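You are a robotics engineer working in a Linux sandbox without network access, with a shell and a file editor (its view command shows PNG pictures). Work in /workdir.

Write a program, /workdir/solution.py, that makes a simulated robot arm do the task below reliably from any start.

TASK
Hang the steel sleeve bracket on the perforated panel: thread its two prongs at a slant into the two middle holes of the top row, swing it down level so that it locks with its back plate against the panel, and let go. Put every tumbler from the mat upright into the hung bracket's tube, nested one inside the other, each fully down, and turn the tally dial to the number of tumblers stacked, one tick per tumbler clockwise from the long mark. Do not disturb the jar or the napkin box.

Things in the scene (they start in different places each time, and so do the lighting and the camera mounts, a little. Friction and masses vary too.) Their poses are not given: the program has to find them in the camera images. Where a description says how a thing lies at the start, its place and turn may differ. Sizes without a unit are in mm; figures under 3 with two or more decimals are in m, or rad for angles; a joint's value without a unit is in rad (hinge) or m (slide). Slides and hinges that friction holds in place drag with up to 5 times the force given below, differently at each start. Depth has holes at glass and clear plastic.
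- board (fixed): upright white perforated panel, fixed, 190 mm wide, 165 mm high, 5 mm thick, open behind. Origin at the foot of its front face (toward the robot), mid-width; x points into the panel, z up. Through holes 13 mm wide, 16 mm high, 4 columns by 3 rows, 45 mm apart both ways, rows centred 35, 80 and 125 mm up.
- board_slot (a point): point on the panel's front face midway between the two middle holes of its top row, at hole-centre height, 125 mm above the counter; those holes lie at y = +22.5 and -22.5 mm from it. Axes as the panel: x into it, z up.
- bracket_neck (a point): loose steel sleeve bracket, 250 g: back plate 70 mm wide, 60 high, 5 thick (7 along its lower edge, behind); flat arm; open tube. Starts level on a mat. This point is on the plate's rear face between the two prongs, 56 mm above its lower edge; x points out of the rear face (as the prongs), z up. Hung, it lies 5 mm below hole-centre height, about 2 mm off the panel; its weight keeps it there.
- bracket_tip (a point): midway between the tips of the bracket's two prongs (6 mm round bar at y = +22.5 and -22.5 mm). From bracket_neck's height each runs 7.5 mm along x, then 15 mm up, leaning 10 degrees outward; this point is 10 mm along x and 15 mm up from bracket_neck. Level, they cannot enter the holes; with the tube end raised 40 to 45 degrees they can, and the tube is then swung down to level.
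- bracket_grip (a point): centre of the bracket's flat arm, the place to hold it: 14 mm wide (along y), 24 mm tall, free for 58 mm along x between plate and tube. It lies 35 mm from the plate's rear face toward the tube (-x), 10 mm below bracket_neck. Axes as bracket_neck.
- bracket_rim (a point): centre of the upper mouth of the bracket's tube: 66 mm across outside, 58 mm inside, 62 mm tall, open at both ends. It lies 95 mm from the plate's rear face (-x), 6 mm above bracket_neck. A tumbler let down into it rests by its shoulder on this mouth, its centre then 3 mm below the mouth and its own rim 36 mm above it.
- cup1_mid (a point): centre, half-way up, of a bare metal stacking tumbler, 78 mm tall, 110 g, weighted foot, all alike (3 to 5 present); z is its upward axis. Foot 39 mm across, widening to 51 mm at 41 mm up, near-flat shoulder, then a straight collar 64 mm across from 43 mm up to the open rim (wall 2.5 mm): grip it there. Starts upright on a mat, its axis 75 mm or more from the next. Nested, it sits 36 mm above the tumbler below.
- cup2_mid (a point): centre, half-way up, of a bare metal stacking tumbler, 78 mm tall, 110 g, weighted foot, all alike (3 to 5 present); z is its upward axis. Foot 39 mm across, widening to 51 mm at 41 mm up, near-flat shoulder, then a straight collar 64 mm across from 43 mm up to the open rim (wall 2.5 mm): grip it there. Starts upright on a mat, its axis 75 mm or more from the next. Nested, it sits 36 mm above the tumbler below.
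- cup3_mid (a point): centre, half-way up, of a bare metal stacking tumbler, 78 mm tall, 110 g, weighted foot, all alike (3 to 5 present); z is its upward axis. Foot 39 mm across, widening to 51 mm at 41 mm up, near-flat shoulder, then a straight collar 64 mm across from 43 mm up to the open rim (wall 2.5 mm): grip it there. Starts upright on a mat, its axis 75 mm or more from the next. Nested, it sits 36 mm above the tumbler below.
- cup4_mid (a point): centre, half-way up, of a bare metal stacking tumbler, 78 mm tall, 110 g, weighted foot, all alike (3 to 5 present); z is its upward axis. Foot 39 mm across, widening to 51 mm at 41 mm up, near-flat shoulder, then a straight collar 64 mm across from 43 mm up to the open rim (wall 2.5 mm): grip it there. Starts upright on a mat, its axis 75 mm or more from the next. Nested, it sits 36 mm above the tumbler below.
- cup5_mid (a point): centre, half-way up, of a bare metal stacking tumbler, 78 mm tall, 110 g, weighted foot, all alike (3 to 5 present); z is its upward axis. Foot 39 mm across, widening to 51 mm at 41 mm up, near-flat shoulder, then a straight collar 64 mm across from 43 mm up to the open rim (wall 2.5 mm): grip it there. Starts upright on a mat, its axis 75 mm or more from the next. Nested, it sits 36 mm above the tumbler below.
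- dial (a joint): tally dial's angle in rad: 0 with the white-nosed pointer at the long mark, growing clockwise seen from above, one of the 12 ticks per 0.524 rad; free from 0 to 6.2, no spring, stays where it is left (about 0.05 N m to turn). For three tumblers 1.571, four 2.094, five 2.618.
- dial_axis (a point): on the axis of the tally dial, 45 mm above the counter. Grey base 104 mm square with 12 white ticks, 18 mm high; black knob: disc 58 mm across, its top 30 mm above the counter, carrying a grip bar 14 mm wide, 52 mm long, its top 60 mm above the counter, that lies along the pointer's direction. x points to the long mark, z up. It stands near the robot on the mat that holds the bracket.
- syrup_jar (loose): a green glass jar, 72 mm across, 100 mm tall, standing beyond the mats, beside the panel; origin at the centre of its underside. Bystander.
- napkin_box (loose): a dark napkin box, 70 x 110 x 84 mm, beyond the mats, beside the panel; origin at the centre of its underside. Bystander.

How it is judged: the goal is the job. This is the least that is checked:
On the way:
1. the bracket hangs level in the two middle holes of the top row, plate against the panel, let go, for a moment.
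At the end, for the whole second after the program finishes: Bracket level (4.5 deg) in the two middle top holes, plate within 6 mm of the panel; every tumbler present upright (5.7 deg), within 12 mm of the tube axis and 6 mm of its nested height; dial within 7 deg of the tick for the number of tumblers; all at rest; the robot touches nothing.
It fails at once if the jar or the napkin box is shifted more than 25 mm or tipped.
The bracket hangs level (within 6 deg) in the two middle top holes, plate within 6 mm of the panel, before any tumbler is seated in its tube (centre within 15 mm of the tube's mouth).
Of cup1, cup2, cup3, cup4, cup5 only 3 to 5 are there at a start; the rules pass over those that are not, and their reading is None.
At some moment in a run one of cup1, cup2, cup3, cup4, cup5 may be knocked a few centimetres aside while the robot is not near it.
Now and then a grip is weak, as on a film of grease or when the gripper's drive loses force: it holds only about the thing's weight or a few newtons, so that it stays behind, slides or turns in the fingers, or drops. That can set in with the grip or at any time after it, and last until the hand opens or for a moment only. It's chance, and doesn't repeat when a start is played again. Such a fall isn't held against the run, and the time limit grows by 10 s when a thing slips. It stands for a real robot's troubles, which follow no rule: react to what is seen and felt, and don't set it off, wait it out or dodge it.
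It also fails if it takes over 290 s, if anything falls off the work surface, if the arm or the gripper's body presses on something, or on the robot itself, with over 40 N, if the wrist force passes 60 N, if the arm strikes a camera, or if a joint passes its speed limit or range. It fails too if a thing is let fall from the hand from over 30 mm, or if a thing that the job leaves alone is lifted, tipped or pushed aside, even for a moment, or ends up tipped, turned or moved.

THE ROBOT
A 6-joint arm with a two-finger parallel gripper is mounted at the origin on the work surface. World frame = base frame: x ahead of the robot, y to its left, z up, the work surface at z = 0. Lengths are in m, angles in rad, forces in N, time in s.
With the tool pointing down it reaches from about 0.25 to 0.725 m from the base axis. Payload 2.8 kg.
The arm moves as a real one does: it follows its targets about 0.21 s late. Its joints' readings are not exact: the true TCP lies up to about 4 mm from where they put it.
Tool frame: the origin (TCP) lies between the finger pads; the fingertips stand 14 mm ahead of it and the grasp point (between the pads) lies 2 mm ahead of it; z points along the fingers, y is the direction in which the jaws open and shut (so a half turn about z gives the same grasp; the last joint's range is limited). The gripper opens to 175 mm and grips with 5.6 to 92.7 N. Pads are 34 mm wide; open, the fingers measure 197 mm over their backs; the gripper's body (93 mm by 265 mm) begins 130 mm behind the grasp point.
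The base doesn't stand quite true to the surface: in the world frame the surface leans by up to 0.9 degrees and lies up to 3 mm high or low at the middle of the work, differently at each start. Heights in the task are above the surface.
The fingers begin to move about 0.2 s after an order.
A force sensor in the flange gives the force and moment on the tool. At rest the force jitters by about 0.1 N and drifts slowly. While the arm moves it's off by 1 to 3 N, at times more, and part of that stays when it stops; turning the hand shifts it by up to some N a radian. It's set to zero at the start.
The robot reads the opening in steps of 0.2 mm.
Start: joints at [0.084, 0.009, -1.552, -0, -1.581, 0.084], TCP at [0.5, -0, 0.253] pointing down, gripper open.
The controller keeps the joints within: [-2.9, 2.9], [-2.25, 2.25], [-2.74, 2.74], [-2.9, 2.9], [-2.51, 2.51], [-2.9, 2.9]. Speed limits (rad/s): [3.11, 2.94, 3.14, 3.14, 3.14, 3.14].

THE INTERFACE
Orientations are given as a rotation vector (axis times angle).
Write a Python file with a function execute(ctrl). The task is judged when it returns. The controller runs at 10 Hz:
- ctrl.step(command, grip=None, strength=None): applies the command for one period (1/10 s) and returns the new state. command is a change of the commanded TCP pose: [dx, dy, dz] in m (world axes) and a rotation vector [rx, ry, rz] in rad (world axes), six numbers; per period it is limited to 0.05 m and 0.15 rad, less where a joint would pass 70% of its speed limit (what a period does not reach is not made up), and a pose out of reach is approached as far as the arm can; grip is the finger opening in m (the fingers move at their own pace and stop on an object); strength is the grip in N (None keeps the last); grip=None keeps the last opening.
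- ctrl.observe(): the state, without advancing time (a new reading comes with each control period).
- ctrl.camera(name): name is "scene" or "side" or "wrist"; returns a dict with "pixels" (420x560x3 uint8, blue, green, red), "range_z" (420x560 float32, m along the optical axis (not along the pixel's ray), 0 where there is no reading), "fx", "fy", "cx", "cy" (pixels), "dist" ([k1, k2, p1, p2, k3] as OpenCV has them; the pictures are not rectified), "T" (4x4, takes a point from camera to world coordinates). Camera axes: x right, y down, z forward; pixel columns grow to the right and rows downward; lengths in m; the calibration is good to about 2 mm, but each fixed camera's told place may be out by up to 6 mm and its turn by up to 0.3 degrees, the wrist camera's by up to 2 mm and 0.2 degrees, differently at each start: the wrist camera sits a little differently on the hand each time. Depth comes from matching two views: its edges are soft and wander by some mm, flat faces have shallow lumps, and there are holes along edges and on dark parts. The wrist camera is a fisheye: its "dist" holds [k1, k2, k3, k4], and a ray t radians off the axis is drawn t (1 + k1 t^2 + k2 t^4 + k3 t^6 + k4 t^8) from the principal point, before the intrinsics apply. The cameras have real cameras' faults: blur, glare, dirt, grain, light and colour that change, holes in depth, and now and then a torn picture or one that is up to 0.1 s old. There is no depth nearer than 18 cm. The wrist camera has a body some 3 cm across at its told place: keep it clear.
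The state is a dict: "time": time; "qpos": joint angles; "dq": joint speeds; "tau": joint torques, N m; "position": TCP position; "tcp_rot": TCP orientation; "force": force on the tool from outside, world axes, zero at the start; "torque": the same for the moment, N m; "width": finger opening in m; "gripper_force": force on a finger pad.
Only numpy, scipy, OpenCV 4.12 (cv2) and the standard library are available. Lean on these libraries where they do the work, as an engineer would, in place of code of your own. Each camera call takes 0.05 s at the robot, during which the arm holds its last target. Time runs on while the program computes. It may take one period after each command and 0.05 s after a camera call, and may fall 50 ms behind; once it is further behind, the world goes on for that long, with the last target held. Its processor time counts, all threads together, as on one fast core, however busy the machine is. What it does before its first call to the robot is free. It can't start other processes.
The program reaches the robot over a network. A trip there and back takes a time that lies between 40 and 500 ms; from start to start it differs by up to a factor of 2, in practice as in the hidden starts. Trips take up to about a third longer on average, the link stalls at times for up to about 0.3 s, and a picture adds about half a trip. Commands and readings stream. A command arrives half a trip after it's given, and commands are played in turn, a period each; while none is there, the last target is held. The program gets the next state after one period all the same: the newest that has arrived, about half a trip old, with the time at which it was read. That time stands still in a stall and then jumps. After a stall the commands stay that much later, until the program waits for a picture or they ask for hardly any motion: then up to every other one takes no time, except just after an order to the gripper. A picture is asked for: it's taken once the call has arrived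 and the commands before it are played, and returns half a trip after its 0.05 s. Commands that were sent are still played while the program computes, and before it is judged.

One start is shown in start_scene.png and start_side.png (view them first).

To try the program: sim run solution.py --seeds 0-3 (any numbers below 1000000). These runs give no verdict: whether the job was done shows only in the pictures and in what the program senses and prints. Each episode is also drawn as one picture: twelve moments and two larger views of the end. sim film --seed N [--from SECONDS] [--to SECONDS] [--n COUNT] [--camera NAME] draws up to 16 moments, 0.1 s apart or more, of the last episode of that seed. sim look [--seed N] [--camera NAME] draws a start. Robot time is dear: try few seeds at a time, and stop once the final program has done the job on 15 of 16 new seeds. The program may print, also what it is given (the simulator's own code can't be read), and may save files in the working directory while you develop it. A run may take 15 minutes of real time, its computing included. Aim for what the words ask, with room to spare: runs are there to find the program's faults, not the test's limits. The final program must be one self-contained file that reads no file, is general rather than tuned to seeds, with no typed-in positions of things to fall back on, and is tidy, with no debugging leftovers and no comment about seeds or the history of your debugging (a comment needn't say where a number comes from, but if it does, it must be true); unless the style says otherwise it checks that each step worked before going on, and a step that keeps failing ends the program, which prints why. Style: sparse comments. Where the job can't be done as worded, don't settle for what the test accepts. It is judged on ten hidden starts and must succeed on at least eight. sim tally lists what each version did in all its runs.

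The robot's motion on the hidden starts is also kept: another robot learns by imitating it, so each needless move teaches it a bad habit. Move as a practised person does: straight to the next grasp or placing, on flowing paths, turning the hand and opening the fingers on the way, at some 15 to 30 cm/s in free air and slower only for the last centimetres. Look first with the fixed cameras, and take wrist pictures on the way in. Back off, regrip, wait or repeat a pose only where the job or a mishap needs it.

View /workdir/start_scene.png

View /workdir/start_side.png

```bash
cd /workdir; ls -la; sim --help; nproc; python3 -c "import sys; print(sys.version)"; pip list 2>/dev/null
```

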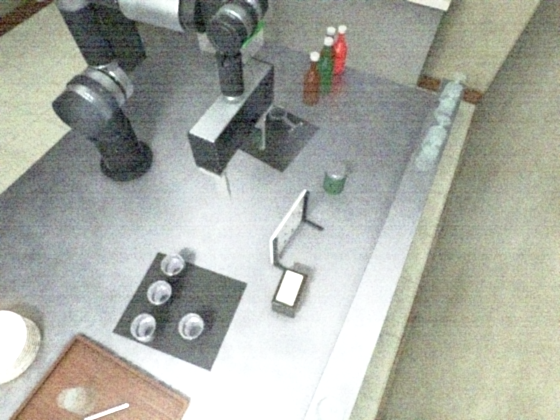

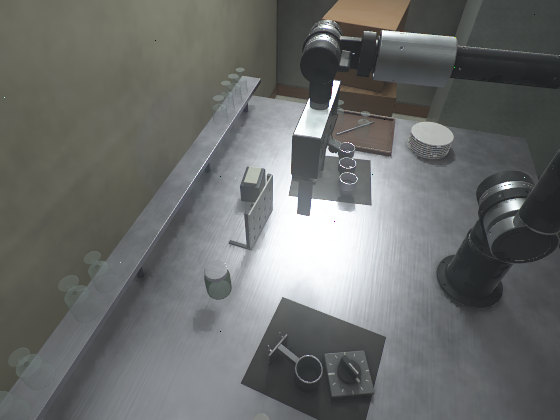

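```text
total 624
drwxr-xr-x  3 agent agent   4096 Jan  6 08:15 .
drwxr-xr-x 23 root  root    4096 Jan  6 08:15 ..
drwxr-xr-x  2 agent agent   4096 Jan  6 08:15 pics
-rw-r--r--  1 agent agent 385966 Jan  1  1970 start_scene.png
-rw-r--r--  1 agent agent 236444 Jan  1  1970 start_side.png
usage: sim [-h] {run,look,film,tally} ...

positional arguments:
  {run,look,film,tally}

options:
  -h, --help            show this help message and exit
4
3.13.15 (main, Aug  5 2026, 12:25:43) [GCC 15.3.0]
```

```bash
cd /workdir; ls pics; for c in run look film tally; do sim $c --help; done; python3 -c "import numpy, scipy, cv2; print(numpy.__version__, scipy.__version__, cv2.__version__)"; python3 -c "import matplotlib"; sim tally
```

```text
usage: sim run [-h] [--seeds SEEDS] [--film] program

positional arguments:
  program

options:
  -h, --help     show this help message and exit
  --seeds SEEDS
  --film
usage: sim look [-h] [--seed SEED] [--camera CAMERA]

options:
  -h, --help       show this help message and exit
  --seed SEED
  --camera CAMERA
usage: sim film [-h] [--seed SEED] [--from START] [--to STOP] [--n N]
                [--camera CAMERA]

options:
  -h, --help       show this help message and exit
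  --seed SEED
  --from START
  --to STOP
  --n N
  --camera CAMERA
usage: sim tally [-h] [program]

positional arguments:
  program

options:
  -h, --help  show this help message and exit
2.3.5 1.16.1 4.12.0
no runs yet
Traceback (most recent call last):
  File "<string>", line 1, in <module>
    import matplotlib
ModuleNotFoundError: No module named 'matplotlib'
```

```bash
cd /workdir; mkdir -p data; cat > cap0.py <<'E'
import numpy as np, pickle, time, os
def execute(ctrl):
    s=ctrl.observe(); print(s)
    out={'s':s}
    for k in range(2):
      for n in ('scene','side','wrist'):
        c=ctrl.camera(n); out[n+str(k)]=c
        print(n, ctrl.observe()['time'])
        if k==0: print({a:b for a,b in c.items() if a not in('pixels','range_z')})
    print([a for a in dir(ctrl) if not a.startswith('_')])
    pickle.dump(out,open('data/c0_%d.pkl'%(time.time_ns()%10**12),'wb'))
E
time sim run cap0.py --seeds 0-5; ls -la data pics
```

```text
seed 0: ran (2.21 s)
  peaks (forces smoothed over 0.04 s; joint_speed as a share of its limit): {'wrist_N': 0.01, 'joint_speed': 0.0}
  printed:
    {'time': 0.0, 'qpos': array([ 8.35984033e-02,  8.91722687e-03, -1.55299116e+00,  1.17668729e-04,
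           -1.58089766e+00,  8.35867330e-02]), 'dq': array([ 1.57399080e-03, -9.46320478e-04, -2.88697257e-03, -1.22606450e-03,
           -3.08233061e-03, -9.54039861e-05]), 'tau': array([-1.61223590e-01, -3.33736600e+01,  2.56529106e+01, -1.31392956e+00,
           -2.95083145e-02,  2.55363542e-02]), 'position': array([4.99671372e-01, 9.35246367e-06, 2.51912437e-01]), 'tcp_rot': array([-3.14157613e+00, -2.00864820e-05,  1.91475177e-03]), 'force': array([0., 0., 0.]), 'torque': array([-2.95309417e-05, -4.15509784e-04,  2.51346190e-04]), 'gripper_force': 0.0, 'width': 0.174876}
    scene 0.1083
    {'fx': 374.24333333333334, 'fy': 374.24333333333334, 'cx': 279.5, 'cy': 209.5, 'dist': array([-0.05,  0.06,  0.  ,  0.  ,  0.  ]), 'T': array([[ 0.89658266,  0.38375913, -0.22106212,  0.83547236],
           [ 0.44286853, -0.77390716,  0.45269767, -0.51670682],
           [ 0.0026453 , -0.50378234, -0.86382658,  1.07571326],
           [ 0.        ,  0.        ,  0.        ,  1.        ]])}
    side 0.25
    {'fx': 374.346875, 'fy': 374.346875, 'cx': 279.79749999999996, 'cy': 209.329375, 'dist': array([0., 0., 0., 0., 0.]), 'T': array([[-0.96233277, -0.2079087 ,  0.17518449,  0.39839033],
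           [-0.2715897 ,  0.70567294, -0.65441939,  0.73201231],
           [ 0.01243654, -0.67734753, -0.73555806,  0.93847412],
           [ 0.        ,  0.        ,  0.        ,  1.        ]])}
    wrist 0.4333
    {'fx': 232.00187499999998, 'fy': 232.29062500000003, 'cx': 276.4025, 'cy': 208.84375, 'dist': array([-1.84e-02, -1.22e-03, -1.33e-03,  4.00e-05]), 'T': array([[ 7.09301682e-05, -9.75496478e-01, -2.20015036e-01,
             5.78687594e-01],
           [-9.99999988e-01, -1.00178502e-04,  1.21780807e-04,
             2.45071239e-02],
           [-1.40837525e-04,  2.20015025e-01, -9.75496473e-01,
             4.80733232e-01],
           [ 0.00000000e+00,  0.00000000e+00,  0.00000000e+00,
             1.00000000e+00]])}
    scene 0.5833
    side 0.7167
    wrist 0.8833
    ['Unreachable', 'camera', 'observe', 'step']
seed 1: ran (2.18 s)
  peaks (forces smoothed over 0.04 s; joint_speed as a share of its limit): {'wrist_N': 0.01, 'joint_speed': 0.0}
  printed:
    {'time': 0.0, 'qpos': array([ 8.36022770e-02,  8.91450132e-03, -1.55300049e+00,  1.07700059e-04,
           -1.58090430e+00,  8.36029093e-02]), 'dq': array([-0.00051583,  0.00066151, -0.0030705 , -0.0001076 ,  0.00404626,
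            0.00269149]), 'tau': array([-1.69316118e-02, -3.27976917e+01,  2.57394205e+01, -1.26576537e+00,
            1.02642577e-01,  5.92791043e-02]), 'position': array([4.99665583e-01, 6.87271065e-06, 2.51909682e-01]), 'tcp_rot': array([-3.14158717e+00, -6.12873289e-07,  1.93418701e-03]), 'force': array([0., 0., 0.]), 'torque': array([0.00481599, 0.00321048, 0.00181472]), 'gripper_force': 0.0, 'width': 0.174876}
    scene 0.1167
    {'fx': 374.24333333333334, 'fy': 374.24333333333334, 'cx': 279.5, 'cy': 209.5, 'dist': array([-0.05,  0.06,  0.  ,  0.  ,  0.  ]), 'T': array([[ 0.90145644,  0.36315375, -0.23557513,  0.85086151],
           [ 0.43282602, -0.76393805,  0.47860244, -0.52827051],
           [-0.00615854, -0.53340229, -0.84583927,  1.03610498],
           [ 0.        ,  0.        ,  0.        ,  1.        ]])}
    side 0.2667
    {'fx': 374.346875, 'fy': 374.346875, 'cx': 279.79749999999996, 'cy': 209.329375, 'dist': array([0., 0., 0., 0., 0.]), 'T': array([[-0.97143064, -0.17337122,  0.1620646 ,  0.40945228],
           [-0.23731546,  0.71530384, -0.65728365,  0.7549272 ],
           [-0.00197136, -0.67696591, -0.73601173,  0.94554559],
           [ 0.        ,  0.        ,  0.        ,  1.        ]])}
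    wrist 0.4083
    {'fx': 232.00187499999998, 'fy': 232.29062500000003, 'cx': 276.4025, 'cy': 208.84375, 'dist': array([-1.84e-02, -1.22e-03, -1.33e-03,  4.00e-05]), 'T': array([[ 6.89138511e-05, -9.75496358e-01, -2.20015567e-01,
             5.78684543e-01],
           [-9.99999988e-01, -9.73631082e-05,  1.18462105e-04,
             2.45041956e-02],
           [-1.36980751e-04,  2.20015557e-01, -9.75496354e-01,
             4.80737613e-01],
           [ 0.00000000e+00,  0.00000000e+00,  0.00000000e+00,
             1.00000000e+00]])}
    scene 0.5583
    side 0.7
    wrist 0.8417
    ['Unreachable', 'camera', 'observe', 'step']
seed 2: ran (2.15 s)
  peaks (forces smoothed over 0.04 s; joint_speed as a share of its limit): {'wrist_N': 0.01, 'joint_speed': 0.0}
  printed:
    {'time': 0.0, 'qpos': array([ 8.36131504e-02,  8.92998071e-03, -1.55299570e+00,  1.17769036e-04,
           -1.58090036e+00,  8.36075306e-02]), 'dq': array([-0.0010241 , -0.00141555,  0.00280874,  0.001275  ,  0.0005352 ,
           -0.0024333 ]), 'tau': array([ -0.18939476, -25.95485655,  25.63682847,  -1.32368904,
            -0.03846987,  -0.04567521]), 'position': array([4.99668078e-01, 1.64846288e-05, 2.51903834e-01]), 'tcp_rot': array([-3.14157770e+00, -1.05826393e-05,  1.94608095e-03]), 'force': array([0., 0., 0.]), 'torque': array([-7.39309822e-05,  6.99658807e-04,  5.27608125e-04]), 'gripper_force': 0.0, 'width': 0.174876}
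    scene 0.1083
    {'fx': 374.24333333333334, 'fy': 374.24333333333334, 'cx': 279.5, 'cy': 209.5, 'dist': array([-0.05,  0.06,  0.  ,  0.  ,  0.  ]), 'T': array([[ 0.89552596,  0.38364213, -0.22550383,  0.85169141],
           [ 0.44498333, -0.77745999,  0.44446125, -0.51258912],
           [-0.00480615, -0.49837203, -0.86694995,  1.05796951],
           [ 0.        ,  0.        ,  0.        ,  1.        ]])}
    side 0.25
    {'fx': 374.346875, 'fy': 374.346875, 'cx': 279.79749999999996, 'cy': 209.329375, 'dist': array([0., 0., 0., 0., 0.]), 'T': array([[-0.96156438, -0.20042226,  0.18768289,  0.3914359 ],
           [-0.27455231,  0.71143272, -0.64690379,  0.74799754],
           [-0.00386983, -0.67356841, -0.73911476,  0.97250944],
           [ 0.        ,  0.        ,  0.        ,  1.        ]])}
    wrist 0.3917
    {'fx': 232.00187499999998, 'fy': 232.29062500000003, 'cx': 276.4025, 'cy': 208.84375, 'dist': array([-1.84e-02, -1.22e-03, -1.33e-03,  4.00e-05]), 'T': array([[ 7.17889749e-05, -9.75495393e-01, -2.20019848e-01,
             5.78688726e-01],
           [-9.99999987e-01, -1.01052943e-04,  1.21751317e-04,
             2.45053294e-02],
           [-1.41001501e-04,  2.20019836e-01, -9.75495388e-01,
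             4.80730957e-01],
           [ 0.00000000e+00,  0.00000000e+00,  0.00000000e+00,
             1.00000000e+00]])}
    scene 0.5417
    side 0.6667
    wrist 0.825
    ['Unreachable', 'camera', 'observe', 'step']
seed 3: ran (2.1 s)
  peaks (forces smoothed over 0.04 s; joint_speed as a share of its limit): {'wrist_N': 0.01, 'joint_speed': 0.0}
  printed:
    {'time': 0.0, 'qpos': array([ 8.36032418e-02,  8.93153713e-03, -1.55300050e+00,  1.13985288e-04,
           -1.58087842e+00,  8.35996253e-02]), 'dq': array([-0.00148086,  0.00163134,  0.00029053,  0.00177903, -0.00069791,
           -0.00166665]), 'tau': array([ 1.11546882e-02, -3.43575237e+01,  2.55694790e+01, -1.21835920e+00,
           -6.42238062e-02, -9.03914983e-03]), 'position': array([4.99674876e-01, 1.06115269e-05, 2.51900864e-01]), 'tcp_rot': array([-3.14158018e+00, -7.37694533e-06,  1.92118710e-03]), 'force': array([0., 0., 0.]), 'torque': array([-0.00379137,  0.00059383,  0.00289025]), 'gripper_force': 0.0, 'width': 0.174876}
    scene 0.1083
    {'fx': 374.24333333333334, 'fy': 374.24333333333334, 'cx': 279.5, 'cy': 209.5, 'dist': array([-0.05,  0.06,  0.  ,  0.  ,  0.  ]), 'T': array([[ 0.89226365,  0.39753359, -0.21408556,  0.83787662],
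           [ 0.45133951, -0.77207402,  0.44743084, -0.5215863 ],
           [ 0.01257889, -0.49585155, -0.86831619,  1.06359951],
           [ 0.        ,  0.        ,  0.        ,  1.        ]])}
    side 0.2417
    {'fx': 374.346875, 'fy': 374.346875, 'cx': 279.79749999999996, 'cy': 209.329375, 'dist': array([0., 0., 0., 0., 0.]), 'T': array([[-0.96497155, -0.18059443,  0.19030388,  0.36385957],
           [-0.26223593,  0.68575828, -0.67894616,  0.75966447],
           [-0.00788857, -0.70506825, -0.70909558,  0.92794436],
           [ 0.        ,  0.        ,  0.        ,  1.        ]])}
    wrist 0.3667
    {'fx': 232.00187499999998, 'fy': 232.29062500000003, 'cx': 276.4025, 'cy': 208.84375, 'dist': array([-1.84e-02, -1.22e-03, -1.33e-03,  4.00e-05]), 'T': array([[ 6.76218518e-05, -9.75496715e-01, -2.20013986e-01,
             5.78690896e-01],
           [-9.99999988e-01, -9.64073412e-05,  1.20097791e-04,
             2.45043428e-02],
           [-1.38365964e-04,  2.20013976e-01, -9.75496710e-01,
             4.80729491e-01],
           [ 0.00000000e+00,  0.00000000e+00,  0.00000000e+00,
             1.00000000e+00]])}
    scene 0.5083
    side 0.6417
    wrist 0.7667
    ['Unreachable', 'camera', 'observe', 'step']
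seed 4: ran (2.3 s)
  peaks (forces smoothed over 0.04 s; joint_speed as a share of its limit): {'wrist_N': 0.01, 'joint_speed': 0.0}
  printed:
    {'time': 0.0, 'qpos': array([ 8.36026499e-02,  8.92199196e-03, -1.55299787e+00,  1.16665535e-04,
           -1.58090067e+00,  8.35992281e-02]), 'dq': array([-4.35895331e-04,  6.88106650e-04,  1.42274063e-05, -1.41406429e-03,
           -3.09693874e-03,  6.62913322e-04]), 'tau': array([  0.03381569, -25.51360557,  25.676266  ,  -1.24124614,
            -0.03534067,  -0.03474368]), 'position': array([4.99667451e-01, 1.07502664e-05, 2.51906796e-01]), 'tcp_rot': array([-3.14157834e+00, -7.11406821e-06,  1.93729915e-03]), 'force': array([0., 0., 0.]), 'torque': array([ 0.00067256, -0.00125791,  0.00588639]), 'gripper_force': 0.0, 'width': 0.174876}
    scene 0.125
    {'fx': 374.24333333333334, 'fy': 374.24333333333334, 'cx': 279.5, 'cy': 209.5, 'dist': array([-0.05,  0.06,  0.  ,  0.  ,  0.  ]), 'T': array([[ 0.88216683,  0.39560993, -0.25548868,  0.86067882],
           [ 0.47064342, -0.75975473,  0.44862849, -0.48909001],
           [-0.01662685, -0.51600924, -0.85642163,  1.06594615],
           [ 0.        ,  0.        ,  0.        ,  1.        ]])}
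    side 0.2917
    {'fx': 374.346875, 'fy': 374.346875, 'cx': 279.79749999999996, 'cy': 209.329375, 'dist': array([0., 0., 0., 0., 0.]), 'T': array([[-0.97616536, -0.17022644,  0.13462593,  0.42181577],
           [-0.21657767,  0.72412517, -0.65478001,  0.72954934],
           [ 0.01397484, -0.66833054, -0.74373315,  0.96108809],
           [ 0.        ,  0.        ,  0.        ,  1.        ]])}
    wrist 0.4583
    {'fx': 232.00187499999998, 'fy': 232.29062500000003, 'cx': 276.4025, 'cy': 208.84375, 'dist': array([-1.84e-02, -1.22e-03, -1.33e-03,  4.00e-05]), 'T': array([[ 6.79266659e-05, -9.75495377e-01, -2.20019918e-01,
             5.78686658e-01],
           [-9.99999989e-01, -9.60797576e-05,  1.17256176e-04,
             2.45035091e-02],
           [-1.35522318e-04,  2.20019908e-01, -9.75495373e-01,
             4.80733860e-01],
           [ 0.00000000e+00,  0.00000000e+00,  0.00000000e+00,
             1.00000000e+00]])}
    scene 0.625
    side 0.8
    wrist 0.9667
    ['Unreachable', 'camera', 'observe', 'step']
seed 5: ran (2.38 s)
  peaks (forces smoothed over 0.04 s; joint_speed as a share of its limit): {'wrist_N': 0.02, 'joint_speed': 0.0}
  printed:
    {'time': 0.0, 'qpos': array([ 8.36089805e-02,  8.92187689e-03, -1.55299906e+00,  1.08931978e-04,
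           -1.58089325e+00,  8.35917670e-02]), 'dq': array([ 0.00077716,  0.00319406, -0.00179378, -0.00255514,  0.00056157,
           -0.00022088]), 'tau': array([ -0.28040132, -26.01504928,  25.56982057,  -1.28221128,
            -0.09960293,   0.02967704]), 'position': array([4.99670148e-01, 1.10904847e-05, 2.51906651e-01]), 'tcp_rot': array([-3.14158552e+00, -2.86619962e-05,  1.92636673e-03]), 'force': array([0., 0., 0.]), 'torque': array([-0.00566501, -0.00199245, -0.0004833 ]), 'gripper_force': 0.0, 'width': 0.174876}
    scene 0.1333
    {'fx': 374.24333333333334, 'fy': 374.24333333333334, 'cx': 279.5, 'cy': 209.5, 'dist': array([-0.05,  0.06,  0.  ,  0.  ,  0.  ]), 'T': array([[ 0.9007621 ,  0.37844973, -0.21308084,  0.84181041],
           [ 0.43408372, -0.76855432,  0.4699953 , -0.53356758],
           [ 0.0141054 , -0.51584888, -0.85656347,  1.05554156],
           [ 0.        ,  0.        ,  0.        ,  1.        ]])}
    side 0.3167
    {'fx': 374.346875, 'fy': 374.346875, 'cx': 279.79749999999996, 'cy': 209.329375, 'dist': array([0., 0., 0., 0., 0.]), 'T': array([[-0.96912985, -0.16529321,  0.18293575,  0.3810079 ],
           [-0.24554581,  0.71400543, -0.65567026,  0.73854698],
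           [-0.02223928, -0.68034873, -0.73255103,  0.95828544],
           [ 0.        ,  0.        ,  0.        ,  1.        ]])}
    wrist 0.4917
    {'fx': 232.00187499999998, 'fy': 232.29062500000003, 'cx': 276.4025, 'cy': 208.84375, 'dist': array([-1.84e-02, -1.22e-03, -1.33e-03,  4.00e-05]), 'T': array([[ 7.29631515e-05, -9.75495273e-01, -2.20020377e-01,
             5.78688099e-01],
           [-9.99999987e-01, -1.02427651e-04,  1.22509284e-04,
             2.45068547e-02],
           [-1.42043398e-04,  2.20020365e-01, -9.75495268e-01,
             4.80731055e-01],
           [ 0.00000000e+00,  0.00000000e+00,  0.00000000e+00,
             1.00000000e+00]])}
    scene 0.675
    side 0.8667
    wrist 1.0417
    ['Unreachable', 'camera', 'observe', 'step']
6 run
data:
total 57920
drwxr-xr-x 2 agent agent    4096 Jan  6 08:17 .
drwxr-xr-x 4 agent agent    4096 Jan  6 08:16 ..
-rw-r--r-- 1 agent agent 9881514 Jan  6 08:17 c0_425916049374.pkl
-rw-r--r-- 1 agent agent 9881514 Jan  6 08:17 c0_425972459517.pkl
-rw-r--r-- 1 agent agent 9881514 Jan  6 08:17 c0_426045944890.pkl
-rw-r--r-- 1 agent agent 9881514 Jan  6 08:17 c0_426582231888.pkl
-rw-r--r-- 1 agent agent 9881514 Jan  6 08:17 c0_430898467148.pkl
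-rw-r--r-- 1 agent agent 9881514 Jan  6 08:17 c0_431554335992.pkl

pics:
total 8
drwxr-xr-x 2 agent agent 4096 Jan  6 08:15 .
drwxr-xr-x 4 agent agent 4096 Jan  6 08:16 ..

real	0m12.133s
user	0m0.032s
sys	0m0.000s
```

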